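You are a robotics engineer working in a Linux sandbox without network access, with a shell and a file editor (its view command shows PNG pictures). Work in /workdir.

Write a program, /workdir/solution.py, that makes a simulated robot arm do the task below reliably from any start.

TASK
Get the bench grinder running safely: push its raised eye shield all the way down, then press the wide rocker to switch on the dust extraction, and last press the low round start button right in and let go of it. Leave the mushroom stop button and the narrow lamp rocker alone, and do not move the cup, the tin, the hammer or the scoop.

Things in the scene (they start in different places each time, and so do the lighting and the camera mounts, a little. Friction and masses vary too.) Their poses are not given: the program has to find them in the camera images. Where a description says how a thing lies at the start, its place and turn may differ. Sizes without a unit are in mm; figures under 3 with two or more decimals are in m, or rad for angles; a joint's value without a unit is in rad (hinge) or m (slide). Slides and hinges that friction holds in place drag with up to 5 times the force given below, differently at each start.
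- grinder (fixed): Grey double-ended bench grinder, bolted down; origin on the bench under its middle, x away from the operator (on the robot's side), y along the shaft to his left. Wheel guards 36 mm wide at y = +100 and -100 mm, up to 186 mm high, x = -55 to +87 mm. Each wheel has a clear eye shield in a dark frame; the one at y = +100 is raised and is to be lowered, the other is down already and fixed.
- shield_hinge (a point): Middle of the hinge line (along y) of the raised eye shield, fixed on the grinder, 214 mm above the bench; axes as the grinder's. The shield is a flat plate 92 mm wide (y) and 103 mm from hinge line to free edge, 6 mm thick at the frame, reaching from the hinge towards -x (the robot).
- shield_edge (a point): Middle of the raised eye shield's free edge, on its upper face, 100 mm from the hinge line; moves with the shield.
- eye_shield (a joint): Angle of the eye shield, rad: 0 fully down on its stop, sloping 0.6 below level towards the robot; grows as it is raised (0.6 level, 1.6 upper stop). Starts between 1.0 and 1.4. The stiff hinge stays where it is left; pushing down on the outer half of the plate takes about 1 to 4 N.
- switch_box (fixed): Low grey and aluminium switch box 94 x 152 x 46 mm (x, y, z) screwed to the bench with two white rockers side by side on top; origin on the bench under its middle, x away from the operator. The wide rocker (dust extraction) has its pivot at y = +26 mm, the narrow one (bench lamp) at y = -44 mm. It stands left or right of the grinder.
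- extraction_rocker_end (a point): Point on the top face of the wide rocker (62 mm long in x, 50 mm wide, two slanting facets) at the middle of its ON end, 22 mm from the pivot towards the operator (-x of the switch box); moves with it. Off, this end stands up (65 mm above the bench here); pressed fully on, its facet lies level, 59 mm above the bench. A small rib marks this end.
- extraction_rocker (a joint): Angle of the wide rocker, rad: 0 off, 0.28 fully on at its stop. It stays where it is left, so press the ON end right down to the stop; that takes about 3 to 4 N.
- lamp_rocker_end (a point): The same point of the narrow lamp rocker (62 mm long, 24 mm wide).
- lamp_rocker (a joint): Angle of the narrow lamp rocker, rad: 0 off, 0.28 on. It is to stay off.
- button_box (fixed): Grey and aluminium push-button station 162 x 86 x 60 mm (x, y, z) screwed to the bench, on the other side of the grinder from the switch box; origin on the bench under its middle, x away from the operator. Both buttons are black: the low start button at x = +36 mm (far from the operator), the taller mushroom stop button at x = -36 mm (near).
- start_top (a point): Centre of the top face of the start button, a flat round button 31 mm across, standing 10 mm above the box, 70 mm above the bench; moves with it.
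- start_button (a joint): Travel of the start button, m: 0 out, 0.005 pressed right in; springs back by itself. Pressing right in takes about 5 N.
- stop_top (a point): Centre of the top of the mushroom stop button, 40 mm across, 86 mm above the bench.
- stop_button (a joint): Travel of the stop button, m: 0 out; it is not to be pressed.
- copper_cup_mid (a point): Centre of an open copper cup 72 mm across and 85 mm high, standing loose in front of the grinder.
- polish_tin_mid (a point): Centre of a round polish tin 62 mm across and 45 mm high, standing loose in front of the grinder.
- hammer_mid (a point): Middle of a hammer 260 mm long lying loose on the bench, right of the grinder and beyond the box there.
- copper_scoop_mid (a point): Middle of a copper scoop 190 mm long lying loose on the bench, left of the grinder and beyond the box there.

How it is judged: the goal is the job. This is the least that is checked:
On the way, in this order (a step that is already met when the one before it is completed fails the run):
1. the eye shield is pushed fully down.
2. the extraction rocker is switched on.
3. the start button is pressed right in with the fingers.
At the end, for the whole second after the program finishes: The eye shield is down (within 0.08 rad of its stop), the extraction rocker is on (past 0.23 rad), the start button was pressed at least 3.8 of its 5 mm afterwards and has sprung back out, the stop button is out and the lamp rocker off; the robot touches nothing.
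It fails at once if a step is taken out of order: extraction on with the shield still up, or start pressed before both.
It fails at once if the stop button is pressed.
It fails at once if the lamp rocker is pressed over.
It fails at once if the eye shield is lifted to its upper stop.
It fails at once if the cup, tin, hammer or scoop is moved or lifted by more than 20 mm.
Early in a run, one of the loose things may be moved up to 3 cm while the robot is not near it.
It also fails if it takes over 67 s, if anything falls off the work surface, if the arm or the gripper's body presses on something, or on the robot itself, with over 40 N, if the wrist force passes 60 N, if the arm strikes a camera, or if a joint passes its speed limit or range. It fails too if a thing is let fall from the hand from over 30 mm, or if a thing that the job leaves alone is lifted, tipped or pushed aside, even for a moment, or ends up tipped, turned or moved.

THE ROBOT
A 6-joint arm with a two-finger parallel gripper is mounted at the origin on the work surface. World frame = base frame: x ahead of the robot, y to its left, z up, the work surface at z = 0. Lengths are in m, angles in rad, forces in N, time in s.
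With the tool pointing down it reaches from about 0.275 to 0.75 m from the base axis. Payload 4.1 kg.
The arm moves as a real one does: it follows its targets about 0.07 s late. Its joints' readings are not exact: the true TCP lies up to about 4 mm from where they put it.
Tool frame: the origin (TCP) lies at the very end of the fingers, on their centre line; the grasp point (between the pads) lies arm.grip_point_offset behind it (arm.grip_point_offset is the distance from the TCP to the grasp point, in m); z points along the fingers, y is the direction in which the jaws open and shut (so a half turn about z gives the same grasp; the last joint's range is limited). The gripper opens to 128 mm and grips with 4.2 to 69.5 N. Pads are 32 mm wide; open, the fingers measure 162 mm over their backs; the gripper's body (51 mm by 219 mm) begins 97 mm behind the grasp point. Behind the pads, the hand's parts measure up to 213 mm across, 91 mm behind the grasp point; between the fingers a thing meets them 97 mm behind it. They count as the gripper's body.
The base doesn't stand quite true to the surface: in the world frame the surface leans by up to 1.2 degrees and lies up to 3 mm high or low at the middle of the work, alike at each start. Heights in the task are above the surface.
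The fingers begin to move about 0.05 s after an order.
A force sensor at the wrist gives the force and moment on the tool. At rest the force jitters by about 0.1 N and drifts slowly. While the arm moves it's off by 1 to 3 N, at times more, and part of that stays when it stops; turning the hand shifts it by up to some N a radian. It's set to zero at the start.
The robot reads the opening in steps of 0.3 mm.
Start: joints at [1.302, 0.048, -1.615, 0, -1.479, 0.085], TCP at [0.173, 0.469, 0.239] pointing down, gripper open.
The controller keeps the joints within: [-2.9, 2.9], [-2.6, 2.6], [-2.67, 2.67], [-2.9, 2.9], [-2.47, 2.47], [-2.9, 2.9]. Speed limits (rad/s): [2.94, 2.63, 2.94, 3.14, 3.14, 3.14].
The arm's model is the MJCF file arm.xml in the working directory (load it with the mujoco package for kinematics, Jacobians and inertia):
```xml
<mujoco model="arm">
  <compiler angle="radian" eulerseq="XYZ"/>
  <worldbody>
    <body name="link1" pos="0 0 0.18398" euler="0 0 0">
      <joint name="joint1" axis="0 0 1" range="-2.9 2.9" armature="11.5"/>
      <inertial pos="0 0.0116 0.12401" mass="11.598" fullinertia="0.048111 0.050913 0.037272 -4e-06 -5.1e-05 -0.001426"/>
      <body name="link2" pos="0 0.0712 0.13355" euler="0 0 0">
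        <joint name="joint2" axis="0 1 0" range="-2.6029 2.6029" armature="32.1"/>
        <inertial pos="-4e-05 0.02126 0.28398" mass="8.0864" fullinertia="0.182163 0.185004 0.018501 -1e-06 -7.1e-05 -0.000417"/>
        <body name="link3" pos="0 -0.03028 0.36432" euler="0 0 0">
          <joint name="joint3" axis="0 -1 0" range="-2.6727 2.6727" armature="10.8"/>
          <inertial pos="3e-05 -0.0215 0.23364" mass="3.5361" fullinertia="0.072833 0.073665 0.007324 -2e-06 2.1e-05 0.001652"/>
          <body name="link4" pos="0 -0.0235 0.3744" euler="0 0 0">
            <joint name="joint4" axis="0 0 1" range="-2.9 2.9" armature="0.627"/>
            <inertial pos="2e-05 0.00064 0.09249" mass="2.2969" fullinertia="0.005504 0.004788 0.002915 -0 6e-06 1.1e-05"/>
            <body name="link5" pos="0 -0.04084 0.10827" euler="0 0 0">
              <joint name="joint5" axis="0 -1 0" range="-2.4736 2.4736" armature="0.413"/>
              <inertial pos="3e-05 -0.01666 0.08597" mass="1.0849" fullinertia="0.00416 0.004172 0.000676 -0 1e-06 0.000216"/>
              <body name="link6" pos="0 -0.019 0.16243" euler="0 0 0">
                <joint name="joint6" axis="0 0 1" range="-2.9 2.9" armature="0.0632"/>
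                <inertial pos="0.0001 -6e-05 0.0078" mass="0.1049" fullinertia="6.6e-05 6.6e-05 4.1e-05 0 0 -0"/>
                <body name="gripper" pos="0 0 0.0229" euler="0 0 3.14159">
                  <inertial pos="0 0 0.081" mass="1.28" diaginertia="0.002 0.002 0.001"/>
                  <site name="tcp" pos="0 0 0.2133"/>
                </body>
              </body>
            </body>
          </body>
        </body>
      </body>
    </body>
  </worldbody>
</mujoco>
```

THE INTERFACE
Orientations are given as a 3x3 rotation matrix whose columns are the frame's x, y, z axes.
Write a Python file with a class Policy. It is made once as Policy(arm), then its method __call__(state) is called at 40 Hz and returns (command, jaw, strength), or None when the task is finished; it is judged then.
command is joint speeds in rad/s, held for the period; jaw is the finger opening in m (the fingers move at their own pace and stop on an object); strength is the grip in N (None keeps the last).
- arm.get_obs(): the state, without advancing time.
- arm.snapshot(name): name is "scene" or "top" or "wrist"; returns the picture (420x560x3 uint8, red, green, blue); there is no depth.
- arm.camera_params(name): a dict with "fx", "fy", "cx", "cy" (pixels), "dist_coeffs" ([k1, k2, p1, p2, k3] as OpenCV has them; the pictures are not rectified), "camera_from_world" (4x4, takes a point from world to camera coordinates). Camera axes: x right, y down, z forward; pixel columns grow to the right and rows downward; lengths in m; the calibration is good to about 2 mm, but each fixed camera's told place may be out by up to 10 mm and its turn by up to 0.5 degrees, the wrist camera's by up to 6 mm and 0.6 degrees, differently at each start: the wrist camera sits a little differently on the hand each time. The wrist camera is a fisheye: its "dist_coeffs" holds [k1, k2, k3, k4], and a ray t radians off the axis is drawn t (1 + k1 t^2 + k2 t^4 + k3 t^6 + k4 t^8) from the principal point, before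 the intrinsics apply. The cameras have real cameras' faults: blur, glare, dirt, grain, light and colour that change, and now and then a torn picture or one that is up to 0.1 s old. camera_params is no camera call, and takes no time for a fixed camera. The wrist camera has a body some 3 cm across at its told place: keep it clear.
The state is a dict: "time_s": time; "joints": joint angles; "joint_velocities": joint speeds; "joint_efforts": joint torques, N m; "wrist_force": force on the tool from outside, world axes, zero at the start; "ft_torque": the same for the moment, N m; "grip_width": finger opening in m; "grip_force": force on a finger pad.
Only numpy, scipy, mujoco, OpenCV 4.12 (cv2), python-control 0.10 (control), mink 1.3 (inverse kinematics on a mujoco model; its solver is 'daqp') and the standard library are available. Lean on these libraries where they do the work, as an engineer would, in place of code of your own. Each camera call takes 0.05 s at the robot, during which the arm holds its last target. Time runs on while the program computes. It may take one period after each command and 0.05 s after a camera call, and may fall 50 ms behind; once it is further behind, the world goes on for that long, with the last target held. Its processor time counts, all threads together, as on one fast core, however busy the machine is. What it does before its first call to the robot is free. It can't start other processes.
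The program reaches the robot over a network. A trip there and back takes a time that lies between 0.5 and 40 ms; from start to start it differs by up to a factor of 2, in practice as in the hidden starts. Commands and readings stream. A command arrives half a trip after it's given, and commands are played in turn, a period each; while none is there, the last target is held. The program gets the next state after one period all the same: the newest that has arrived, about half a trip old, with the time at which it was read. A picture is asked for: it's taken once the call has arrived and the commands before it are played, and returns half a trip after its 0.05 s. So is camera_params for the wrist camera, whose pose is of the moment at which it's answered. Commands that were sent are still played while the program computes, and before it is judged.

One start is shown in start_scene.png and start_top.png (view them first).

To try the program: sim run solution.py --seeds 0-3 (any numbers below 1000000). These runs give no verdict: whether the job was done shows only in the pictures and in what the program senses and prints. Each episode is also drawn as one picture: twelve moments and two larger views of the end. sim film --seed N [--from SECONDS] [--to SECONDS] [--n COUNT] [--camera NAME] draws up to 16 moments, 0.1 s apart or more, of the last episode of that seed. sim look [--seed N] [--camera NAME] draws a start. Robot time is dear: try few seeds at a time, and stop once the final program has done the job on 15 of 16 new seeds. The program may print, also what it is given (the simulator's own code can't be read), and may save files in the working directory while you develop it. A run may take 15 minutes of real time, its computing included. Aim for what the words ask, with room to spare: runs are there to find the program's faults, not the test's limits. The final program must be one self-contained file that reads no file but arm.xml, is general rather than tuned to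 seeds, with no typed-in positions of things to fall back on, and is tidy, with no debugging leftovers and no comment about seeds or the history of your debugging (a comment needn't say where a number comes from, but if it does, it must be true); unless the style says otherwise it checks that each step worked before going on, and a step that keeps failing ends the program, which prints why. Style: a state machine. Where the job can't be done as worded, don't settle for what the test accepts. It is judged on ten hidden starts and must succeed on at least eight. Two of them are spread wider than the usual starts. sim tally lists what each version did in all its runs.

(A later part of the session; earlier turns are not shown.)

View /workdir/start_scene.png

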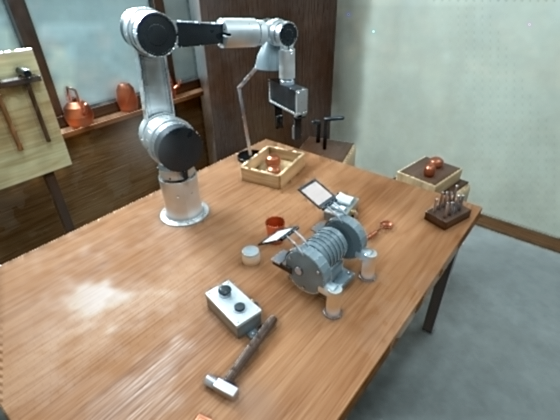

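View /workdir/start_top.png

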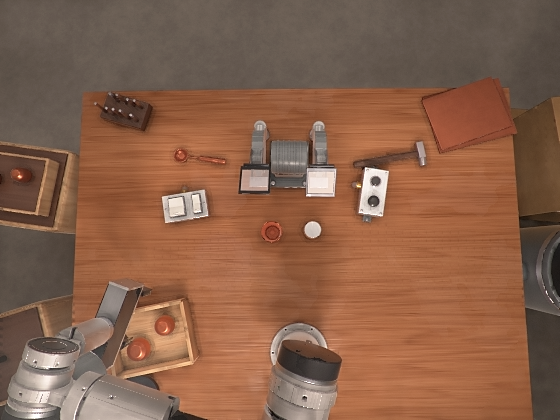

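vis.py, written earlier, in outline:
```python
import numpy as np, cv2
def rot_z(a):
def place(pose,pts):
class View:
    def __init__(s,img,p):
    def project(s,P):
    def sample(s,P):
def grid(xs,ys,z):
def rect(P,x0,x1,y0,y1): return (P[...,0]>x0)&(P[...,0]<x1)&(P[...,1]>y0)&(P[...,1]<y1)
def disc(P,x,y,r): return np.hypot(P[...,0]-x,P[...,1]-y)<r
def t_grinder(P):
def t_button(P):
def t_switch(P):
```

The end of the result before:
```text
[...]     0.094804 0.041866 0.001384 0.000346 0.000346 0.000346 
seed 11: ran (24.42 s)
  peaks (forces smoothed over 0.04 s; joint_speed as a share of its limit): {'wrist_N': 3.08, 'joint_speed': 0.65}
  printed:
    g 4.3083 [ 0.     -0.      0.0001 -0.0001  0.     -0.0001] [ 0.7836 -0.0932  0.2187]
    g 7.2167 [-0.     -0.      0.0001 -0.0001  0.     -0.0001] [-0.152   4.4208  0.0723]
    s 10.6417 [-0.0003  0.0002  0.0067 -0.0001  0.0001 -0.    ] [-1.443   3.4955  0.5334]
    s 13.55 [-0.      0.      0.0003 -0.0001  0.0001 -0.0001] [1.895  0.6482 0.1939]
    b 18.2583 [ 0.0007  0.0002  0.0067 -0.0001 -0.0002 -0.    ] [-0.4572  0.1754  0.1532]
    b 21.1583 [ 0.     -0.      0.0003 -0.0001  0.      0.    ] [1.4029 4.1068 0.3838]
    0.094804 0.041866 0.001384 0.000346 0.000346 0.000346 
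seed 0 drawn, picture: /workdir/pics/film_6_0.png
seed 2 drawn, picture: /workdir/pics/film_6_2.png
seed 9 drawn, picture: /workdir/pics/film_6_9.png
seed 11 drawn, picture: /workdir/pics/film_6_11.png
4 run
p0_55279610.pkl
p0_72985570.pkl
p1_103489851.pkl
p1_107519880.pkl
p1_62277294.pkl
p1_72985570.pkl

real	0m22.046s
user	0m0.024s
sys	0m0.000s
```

```bash
cd /workdir; python -c "
import cv2,numpy as np,pickle,glob
F=sorted(glob.glob('data/p1*'));R=[]
for f in F:
  d=pickle.load(open(f,'rb')); R.append(np.hstack([d[k][0][0][60:280,130:450,::-1] for k in ['g0','g1','s0','s1','b0','b1']]))
cv2.imwrite('m.png',np.vstack(R))
z=lambda a:cv2.resize(a,None,fx=4,fy=4,interpolation=cv2.INTER_CUBIC)
g=lambda k:z(np.mean(d[k][0],0).astype('u1')[120:280,200:380,::-1])
cv2.imwrite('m0.png',np.vstack([np.hstack([g('g0'),g('g1')]),np.hstack([g('s0'),g('b0')]),np.hstack([g('c'),z(np.mean(d['cs'][0],0).astype('u1')[60:220,200:380,::-1])])]))
"
```

View /workdir/m.png

View /workdir/m0.png

View /workdir/pics/film_6_11.png

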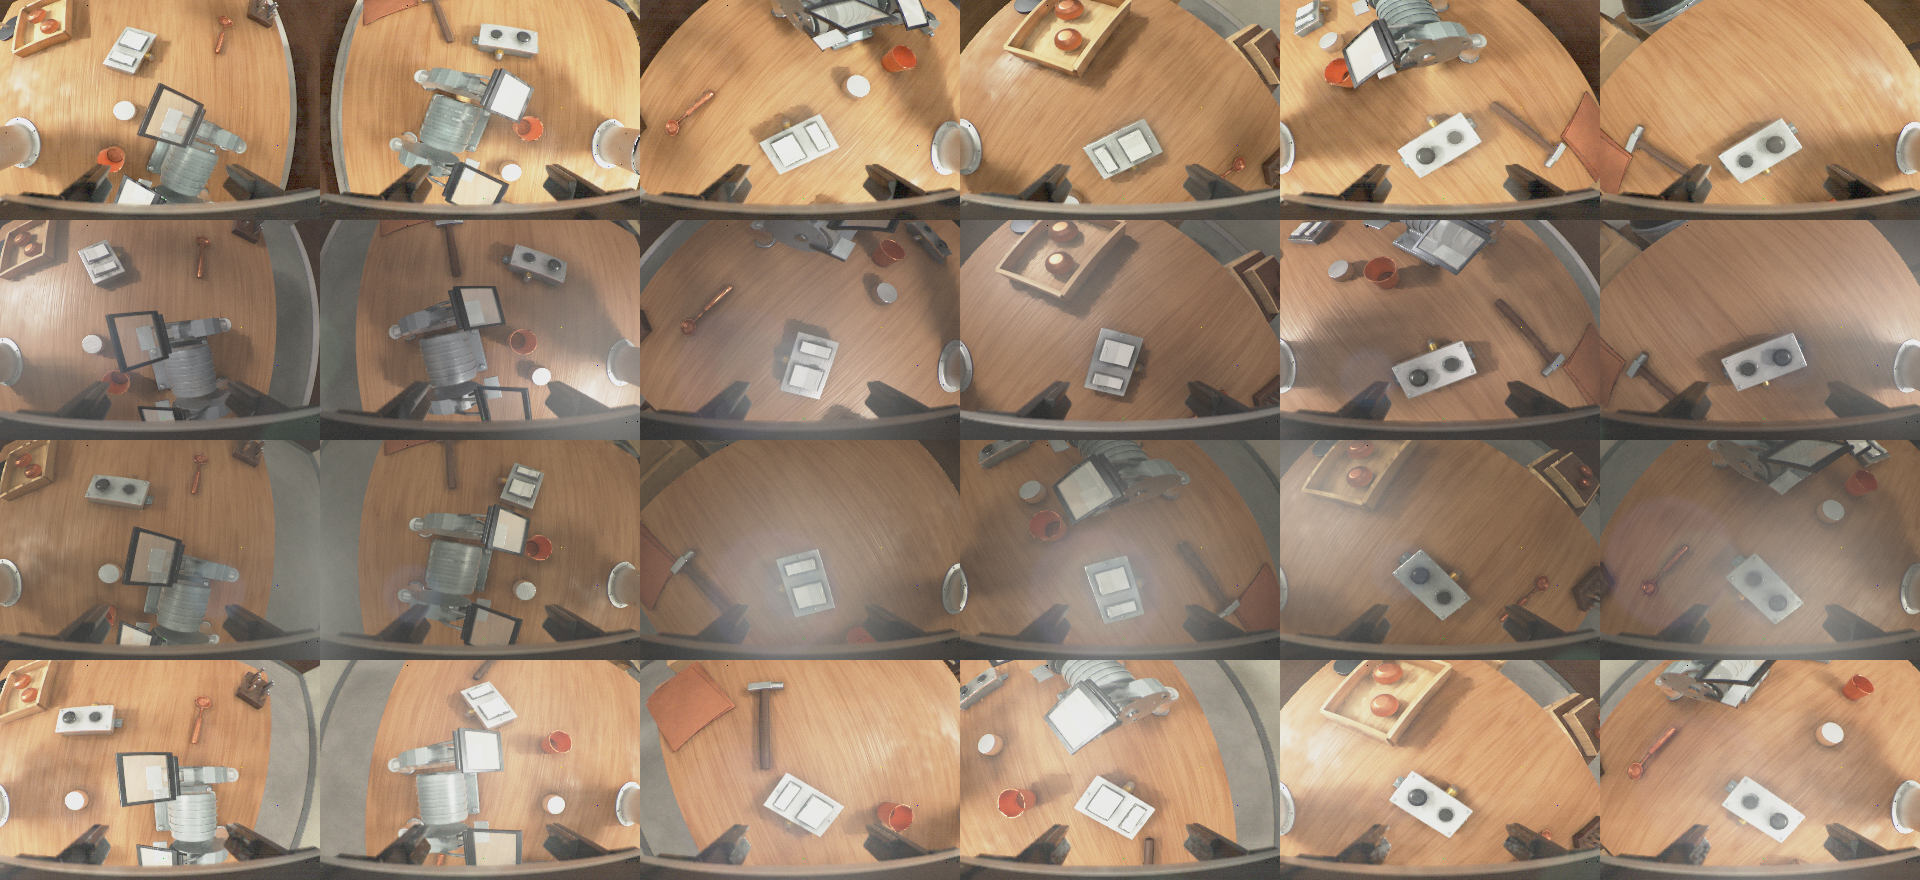

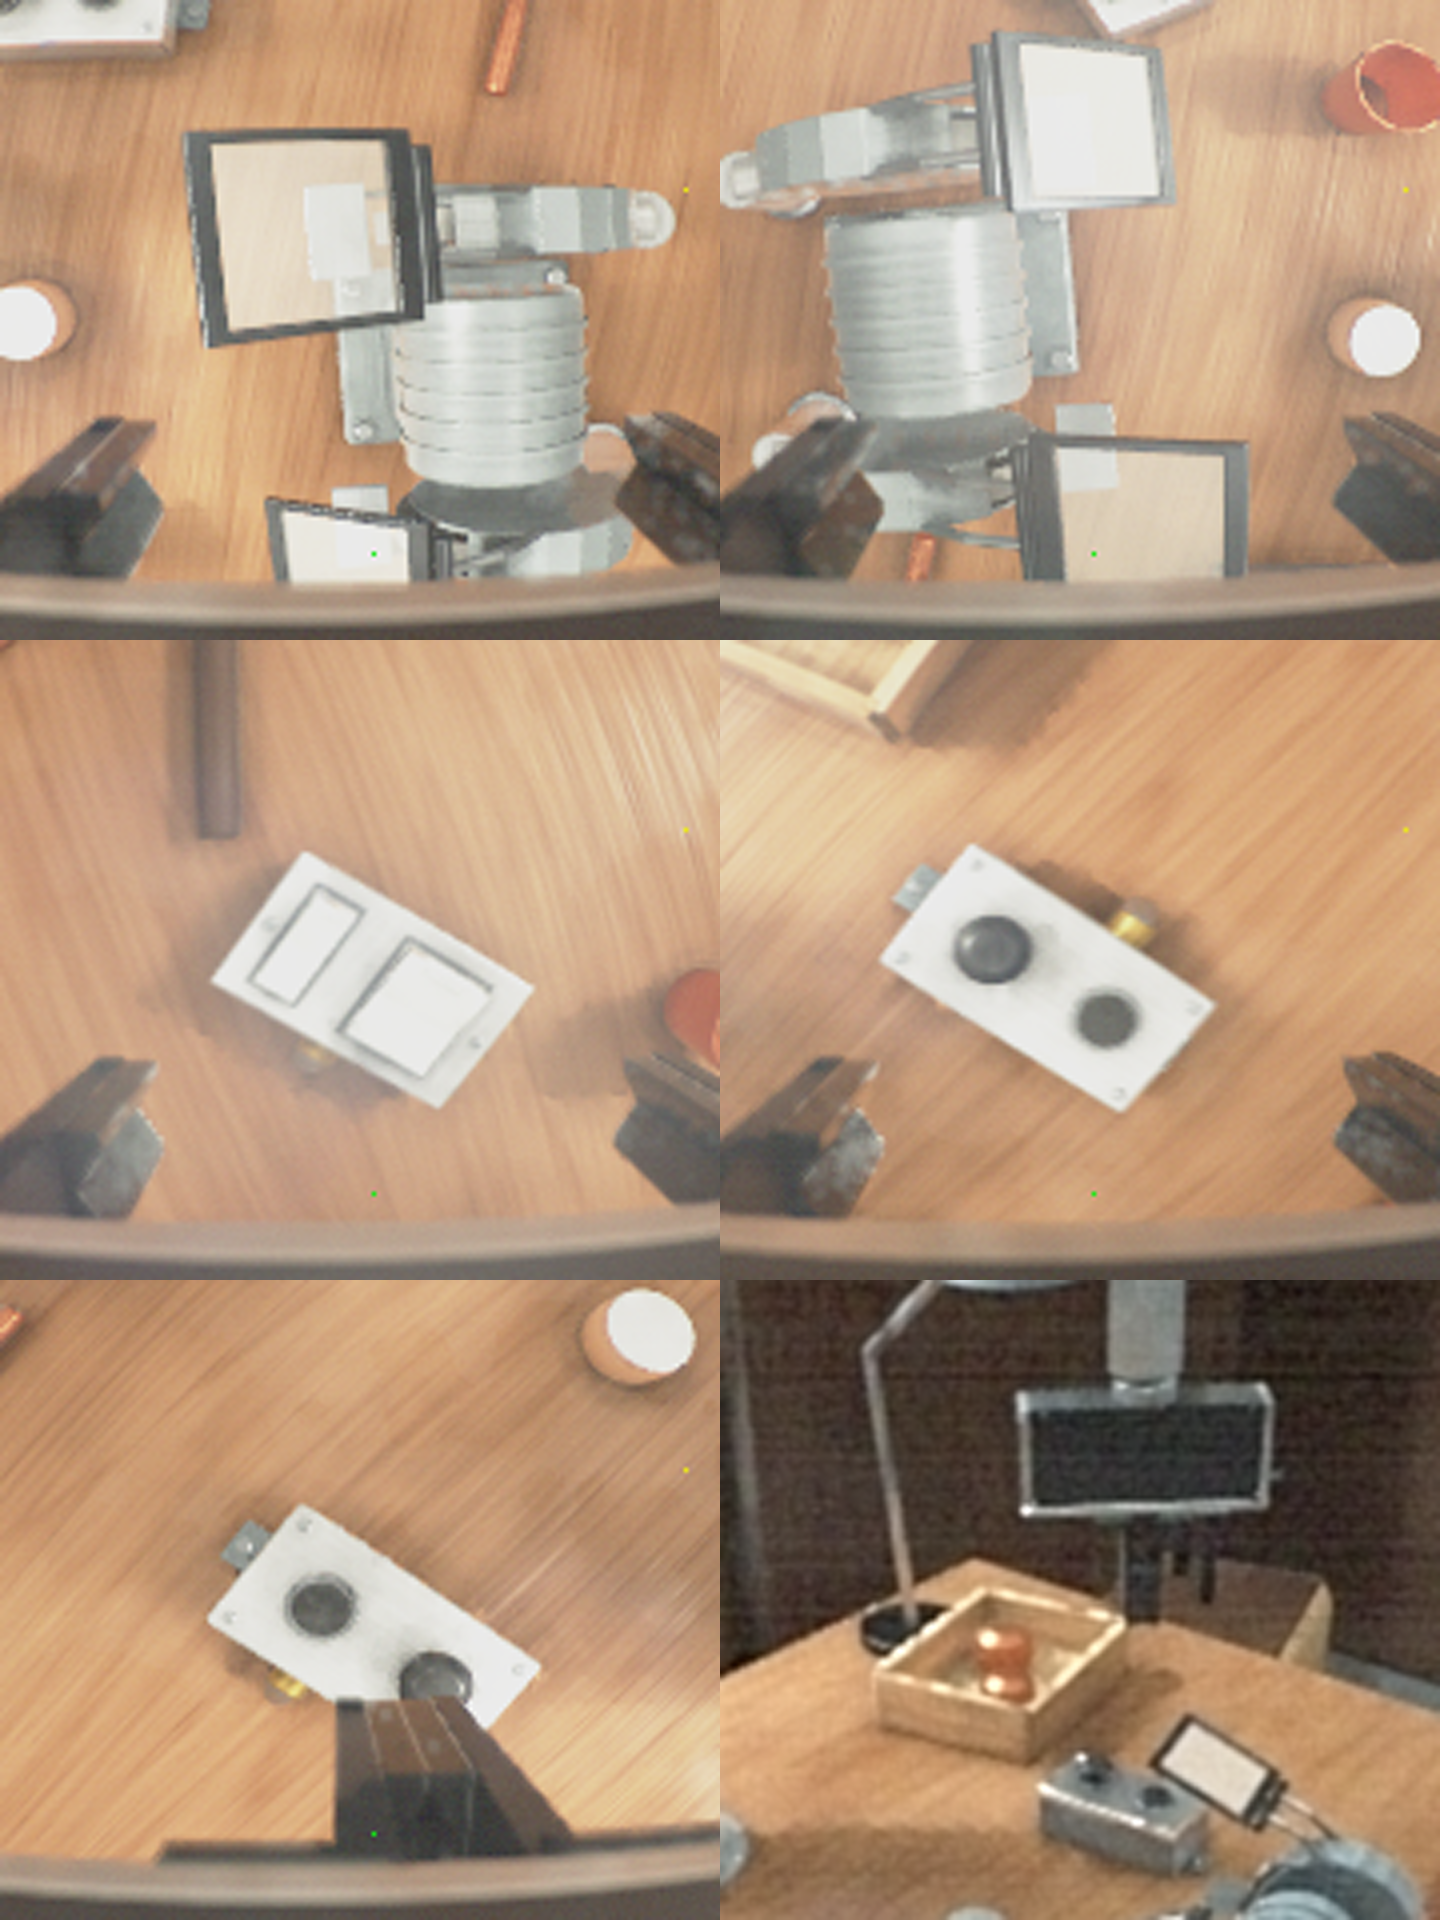

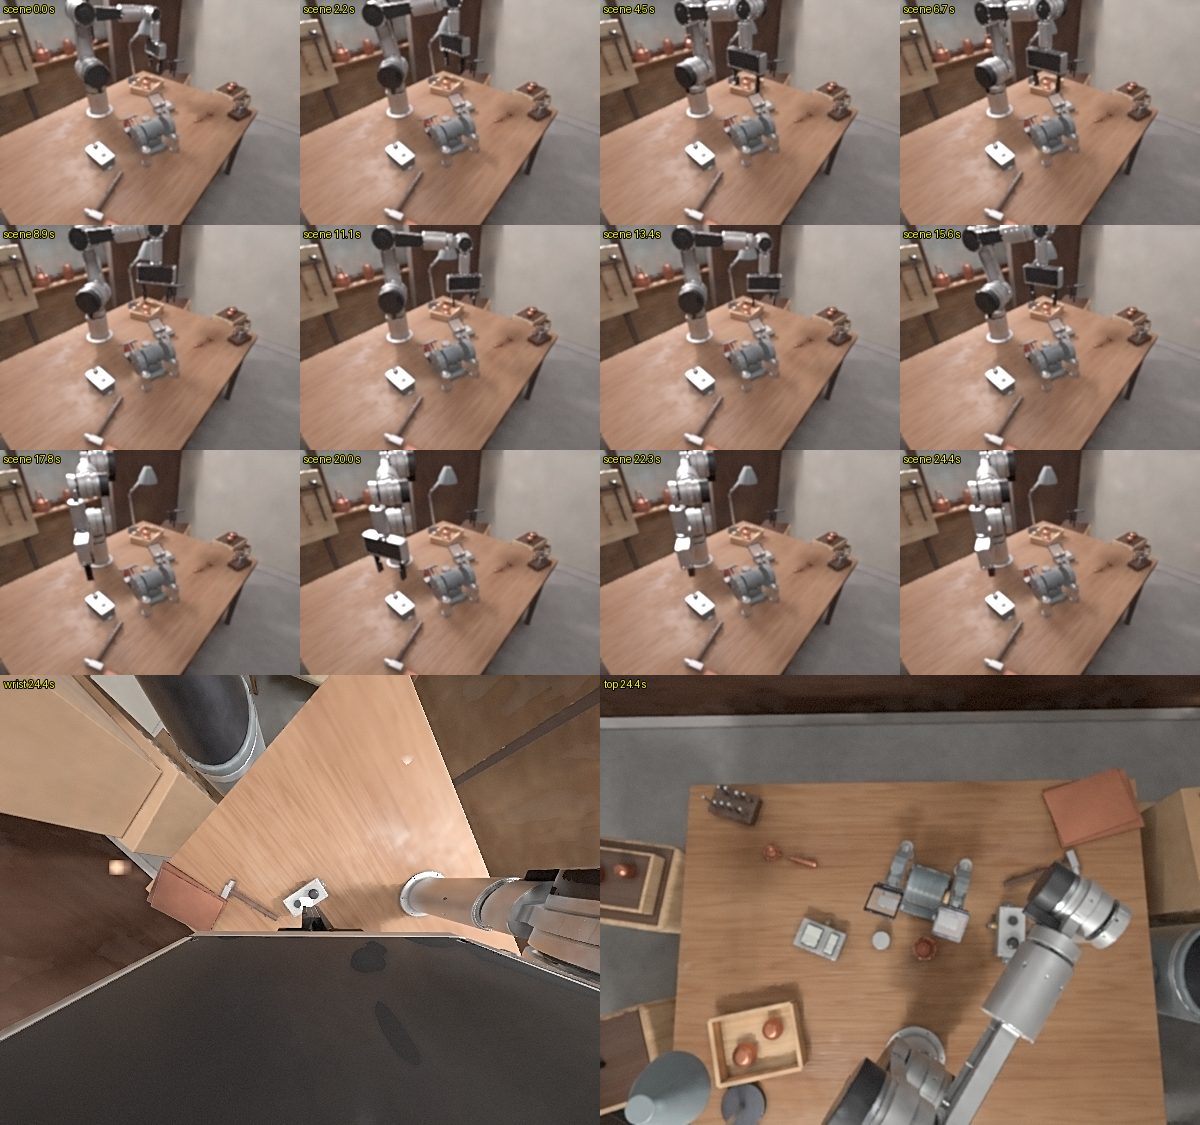

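```bash
cd /workdir; cat > fit.py <<'E'
from vis import *
from scipy.optimize import minimize
import pickle,glob,time
np.set_printoptions(precision=4,suppress=True,linewidth=200)
def rect_edges(x0,x1,y0,y1,z,n=10):
    u=np.linspace(.08,.92,n)[:,None]; C=np.array([[x0,y0,z],[x1,y0,z],[x1,y1,z],[x0,y1,z]]); N=[[0,-1,0],[1,0,0],[0,1,0],[-1,0,0]]
    return np.vstack([C[i]+u*(C[(i+1)%4]-C[i]) for i in range(4)]),np.repeat(N,n,0).astype(float)
def circ(x,r,z,n=20):
    a=np.arange(n)*2*np.pi/n; N=np.c_[np.cos(a),np.sin(a),0*a]; return N*r+[x,0,z],N
def model(*parts): return np.vstack([p[0][0] for p in parts]),np.vstack([p[0][1] for p in parts]),np.concatenate([np.full(len(p[0][0]),p[1]) for p in parts])
M={'s':model((rect_edges(-.047,.047,-.076,.076,.046,14),0),(rect_edges(-.031,.031,.001,.051,.061,6),1),(rect_edges(-.031,.031,-.056,-.032,.061,5),1)),
'b':model((rect_edges(-.081,.081,-.043,.043,.06,14),0),(circ(.036,.017,.068),-1),(circ(-.036,.02,.082),-1)),
'g':model((rect_edges(-.103,-.003,-.046,.046,.0015),0),(rect_edges(-.093,-.013,-.04,.04,.003),1))}
def world(k,poses,P):
    x,y,z=P.T[:,None,:]
    if k=='g':
        a=poses[:,3:4]-.6; x,z=x*np.cos(a)+z*np.sin(a),.214-x*np.sin(a)+z*np.cos(a)
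    c,s=np.cos(poses[:,2:3]),np.sin(poses[:,2:3])
    return np.stack(np.broadcast_arrays(poses[:,:1]+c*x-s*y,poses[:,1:2]+s*x+c*y,z),-1)
def score(v,k,poses,w):
    P,N,S=M[k]; a,b=[np.log(v.sample(world(k,poses,P+s*w*N))+10) for s in(-1,1)]; d=a-b
    c=np.where(S==0,np.sqrt((d*d).mean(-1)),S*d.mean(-1)); return (c/(abs(c)+.25)).mean(1)
def fit(v,k,g):
    r=np.arange(-.032,.033,.004); ax=[r,r,np.arange(-.12,.13,.06)]+([np.arange(-.2,.21,.1)] if k=='g' else [])
    C=g+np.stack(np.meshgrid(*ax),-1).reshape(-1,len(ax)); b=C[score(v,k,C,.003).argmax()]
    st=np.diag([.003,.003,.04,.07][:len(b)])
    r=minimize(lambda p:-score(v,k,p[None],.002)[0],b,method='Nelder-Mead',options=dict(initial_simplex=np.vstack([b,b+st]),xatol=2e-4,fatol=1e-3))
    return r.x,-r.fun
if __name__=='__main__':
  rows=[]
  for f in sorted(glob.glob('data/p1*')):
    d=pickle.load(open(f,'rb')); row=[]
    for k in 'gsb':
        g=d[k] if k!='g' else np.r_[place(d[k],[-.035,.1,0])[:2],d[k][2],1.2]
        for i in '01':
            if k+i=='g1': continue
            v=View(cv2.GaussianBlur(np.median(d[k+i][0],0),(0,0),.6),d[k+i][1]); t=time.process_time(); p,s=fit(v,k,g); print(k,i,p,p-g,round(s,3),round(time.process_time()-t,2))
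            u=np.arange(.1,-.1,-.0005); G=grid(u-(.05 if k=='g' else 0),u,{'g':.003,'s':.046,'b':.06}[k])
            im=v.sample(world(k,p[None],G.reshape(-1,3)).reshape(G.shape)).astype('u1')
            for P in M[k][0]: cv2.circle(im,(int((.1-P[1])*2000),int((G[0,0,0]-P[0])*2000)),1,(0,255,0),-1)
            row.append(im)
    rows.append(np.hstack(row))
  cv2.imwrite('m.png',np.vstack(rows)[...,::-1])
E
python fit.py
```

View /workdir/m.png

```text
g 0 [ 0.5231  0.0697 -0.3182  1.2695] [-0.0062  0.0017  0.0308  0.0695] 0.543 0.15
s 0 [ 0.3797  0.3041 -0.3892] [ 0.0037 -0.0019 -0.0402] 0.419 0.03
s 1 [ 0.3892  0.3057 -0.3836] [ 0.0132 -0.0003 -0.0345] 0.542 0.03
b 0 [ 0.3998 -0.3203 -0.0857] [ 0.0038  0.0017 -0.0159] 0.522 0.03
b 1 [ 0.4018 -0.3128 -0.0857] [ 0.0058  0.0092 -0.0159] 0.567 0.03
g 0 [0.5441 0.0976 0.2664 1.3807] [-0.0147 -0.0028 -0.0129  0.1807] 0.529 0.11
s 0 [0.3689 0.3345 0.4578] [-0.0151 -0.0115 -0.0309] 0.409 0.03
s 1 [0.3694 0.3432 0.4636] [-0.0146 -0.0028 -0.0251] 0.558 0.03
b 0 [ 0.3895 -0.295  -0.2291] [-0.0105 -0.001  -0.0196] 0.591 0.02
b 1 [ 0.3846 -0.2967 -0.2214] [-0.0154 -0.0027 -0.0119] 0.571 0.03
g 0 [ 0.5732  0.0875 -0.1348  1.3306] [-0.0221 -0.0064  0.0048  0.1306] 0.537 0.14
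s 0 [ 0.4426 -0.2868 -0.2785] [-0.0134  0.0032  0.0007] 0.339 0.03
s 1 [ 0.4434 -0.2953 -0.275 ] [-0.0126 -0.0053  0.0043] 0.356 0.03
b 0 [ 0.425   0.3083 -0.2008] [-0.011  -0.0057  0.0087] 0.423 0.03
b 1 [ 0.4226  0.3117 -0.211 ] [-0.0134 -0.0023 -0.0016] 0.283 0.03
g 0 [0.6062 0.1815 0.2597 1.1182] [-0.0046 -0.003  -0.0195 -0.0818] 0.606 0.14
s 0 [ 0.6192 -0.1996  0.681 ] [-0.0088  0.0024 -0.0171] 0.463 0.04
s 1 [ 0.6189 -0.204   0.6901] [-0.0091 -0.002  -0.008 ] 0.503 0.03
b 0 [0.3553 0.3276 0.1033] [-0.0127 -0.0064  0.0335] 0.559 0.03
b 1 [0.3553 0.3332 0.0996] [-0.0127 -0.0008  0.0298] 0.456 0.03
```

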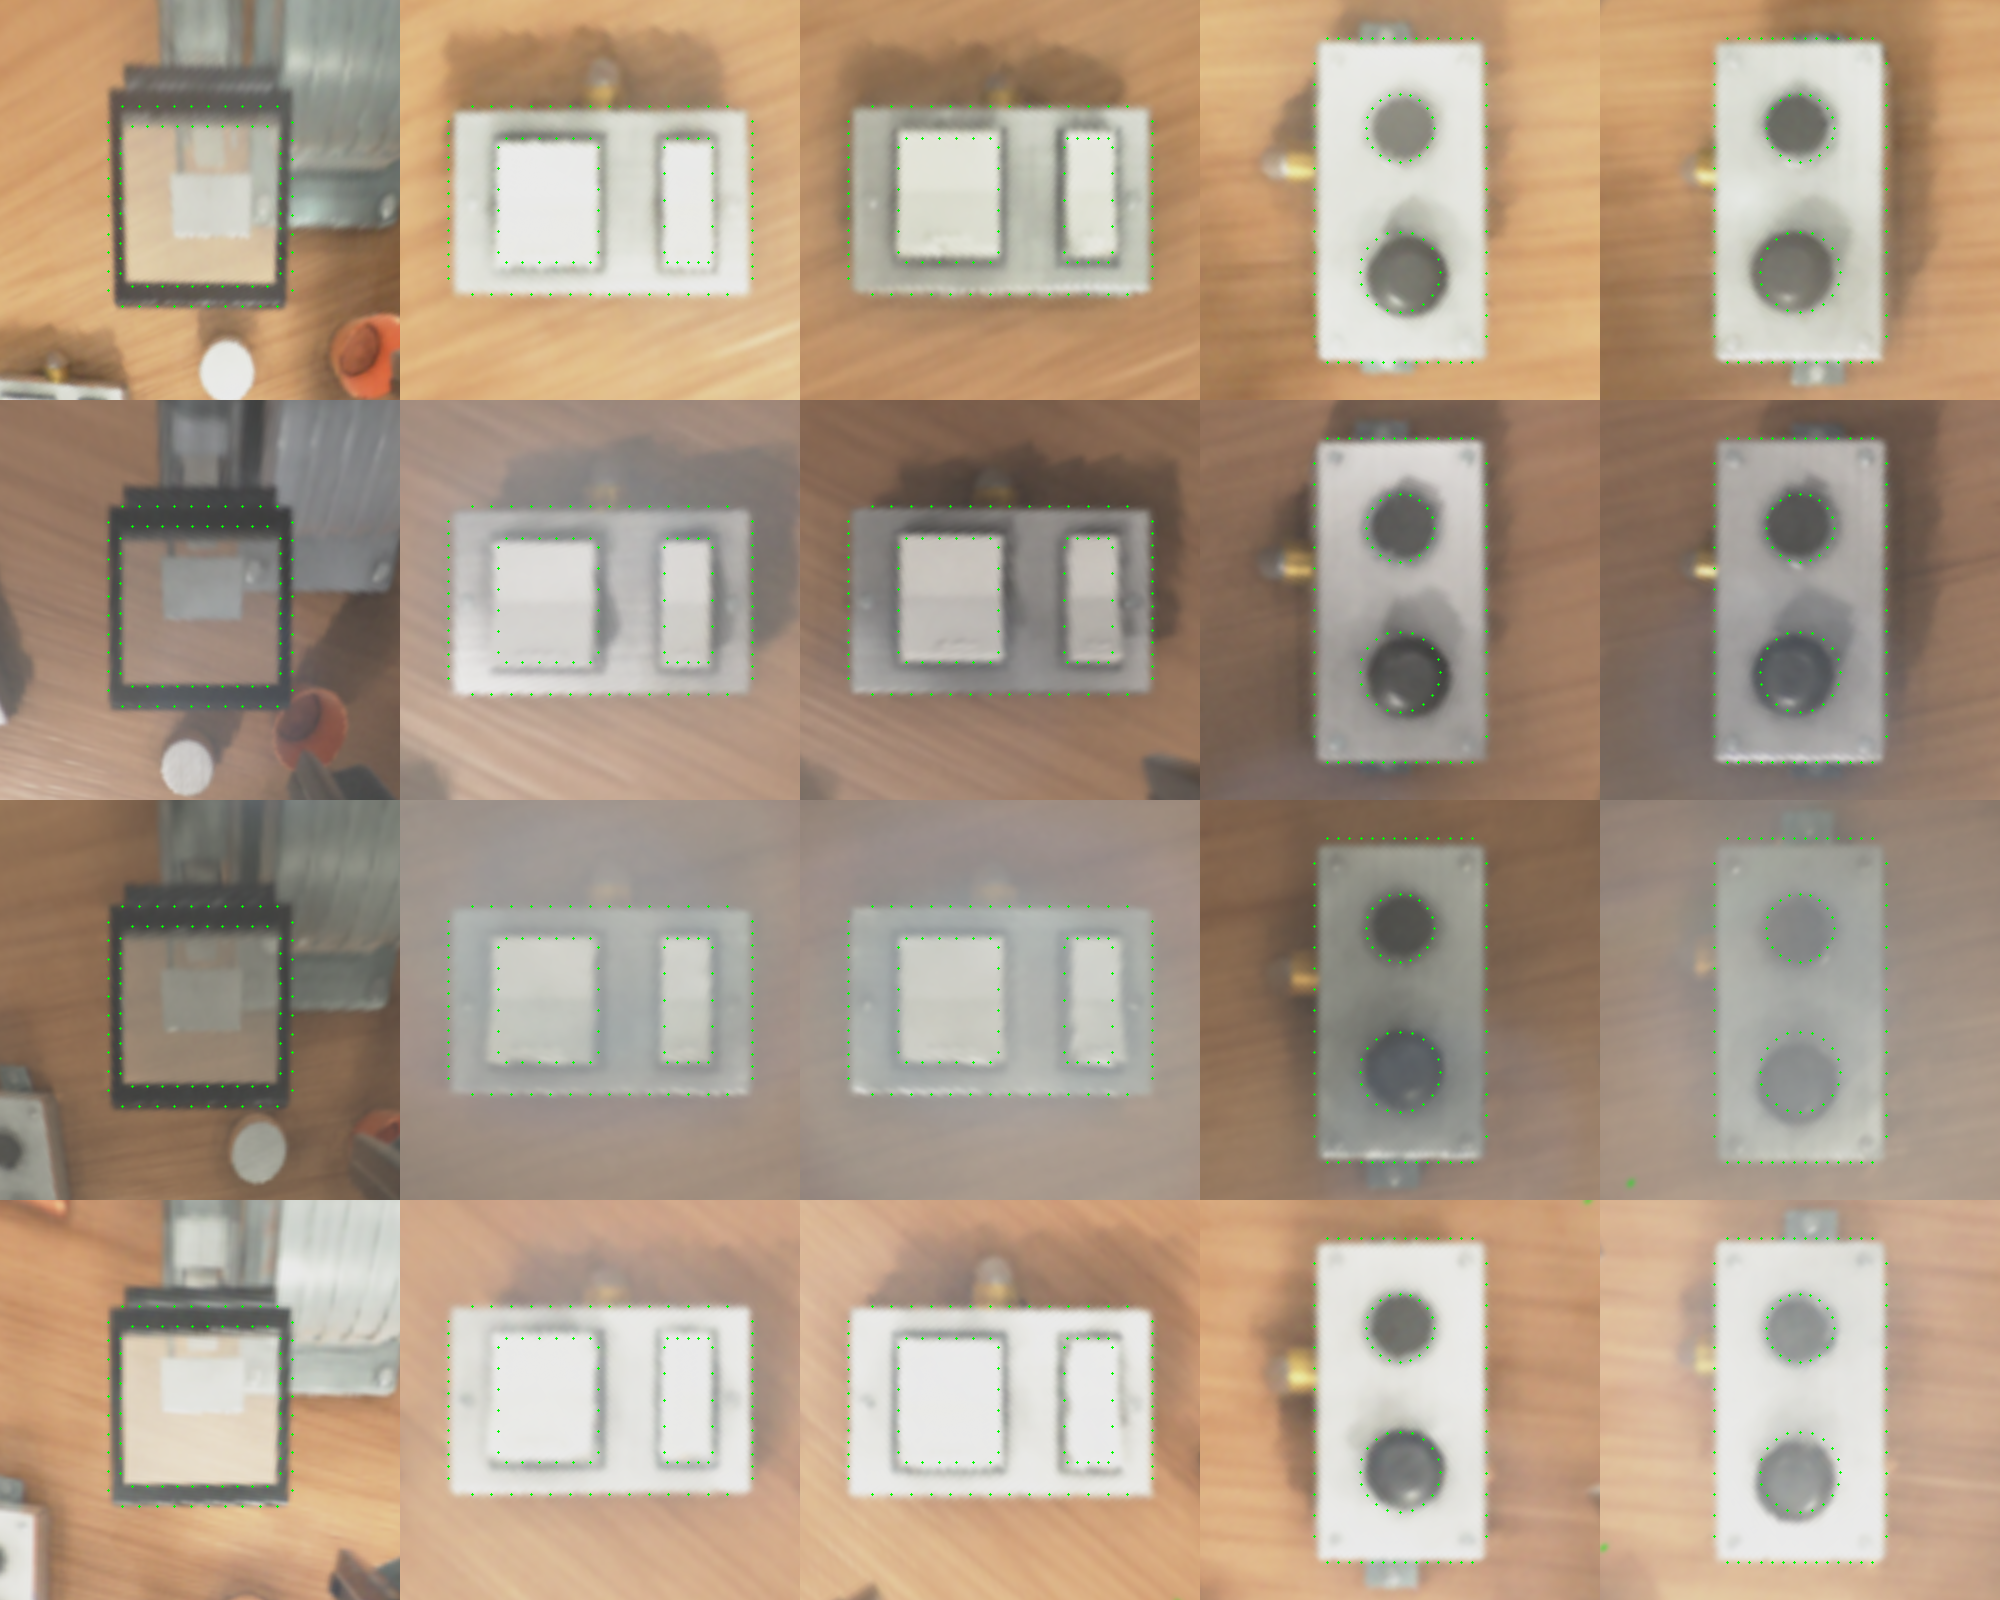

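```bash
cd /workdir; cat > f2.py <<'E'
from fit import *
import fit as F
def seg(p,q,n,k=10): return np.linspace(p,q,k),np.tile(n,(k,1)).astype(float)
M['g']=model((seg([-.1,.046,0],[-.002,.046,0],[0,1,0]),0),(seg([-.1,-.046,0],[-.002,-.046,0],[0,-1,0]),0),(seg([-.103,-.04,0],[-.103,.04,0],[-1,0,0]),0),(rect_edges(-.093,-.013,-.039,.039,0),1))
rows=[]
for f in sorted(glob.glob('data/p1*')):
    d=pickle.load(open(f,'rb')); row=[]
    for key,y,a in (('g1',-.1,0),('g0',.1,1.2),('top',.1,1.2)):
        g=np.r_[place(d['g'],[-.045,y,0])[:2],d['g'][2],a]
        v=View(np.median(d[key][0],0),d[key][1]); p,s=fit(v,'g',g); print(key,p,s, place(p,[0,-y,0]))
        if a==0:p[3]=0
        u=np.arange(.075,-.075,-.0003); G=grid(u-.05,u,0)
        im=v.sample(world('g',p[None],G.reshape(-1,3)).reshape(G.shape)).astype('u1')
        for P in M['g'][0]: cv2.circle(im,(int((.075-P[1])/.0003),int((G[0,0,0]-P[0])/.0003)),1,(0,255,0),-1)
        row.append(im)
    rows.append(np.vstack(row))
cv2.imwrite('m.png',np.hstack(rows)[...,::-1])
E
python f2.py
```

View /workdir/m.png

```text
g1 [ 0.4573 -0.1121 -0.316  -0.0314] 0.5220154684389102 [ 0.4884 -0.0171  0.    ]
g0 [ 0.5299  0.0667 -0.3345  1.1732] 0.6494382401657891 [ 0.497  -0.0278  0.    ]
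top [ 0.5196  0.072  -0.3187  1.1846] 0.658235635098507 [ 0.4883 -0.023   0.    ]
g1 [ 0.5882 -0.0999  0.2796 -0.0356] 0.6013257312497995 [ 0.5606 -0.0038  0.    ]
g0 [0.5411 0.0975 0.2805 1.4572] 0.5879017654089049 [0.5688 0.0014 0.    ]
top [0.5552 0.101  0.2689 1.3744] 0.8008221559771672 [0.5818 0.0046 0.    ]
g1 [ 0.5422 -0.1029 -0.1284 -0.0389] 0.5439327806774781 [ 0.555  -0.0038  0.    ]
g0 [ 0.574   0.0875 -0.1315  1.3474] 0.6029977763271968 [ 0.5609 -0.0116  0.    ]
top [ 0.5842  0.0951 -0.0974  1.354 ] 0.7760024253013161 [ 0.5745 -0.0044  0.    ]
g1 [ 0.6635 -0.0042  0.2487  0.0868] 0.4325492598826198 [0.6389 0.0927 0.    ]
g0 [0.6064 0.1817 0.2586 1.1723] 0.6610344282539682 [0.6319 0.085  0.    ]
top [0.615  0.1854 0.2536 1.129 ] 0.5037743130989598 [0.6401 0.0886 0.    ]
```

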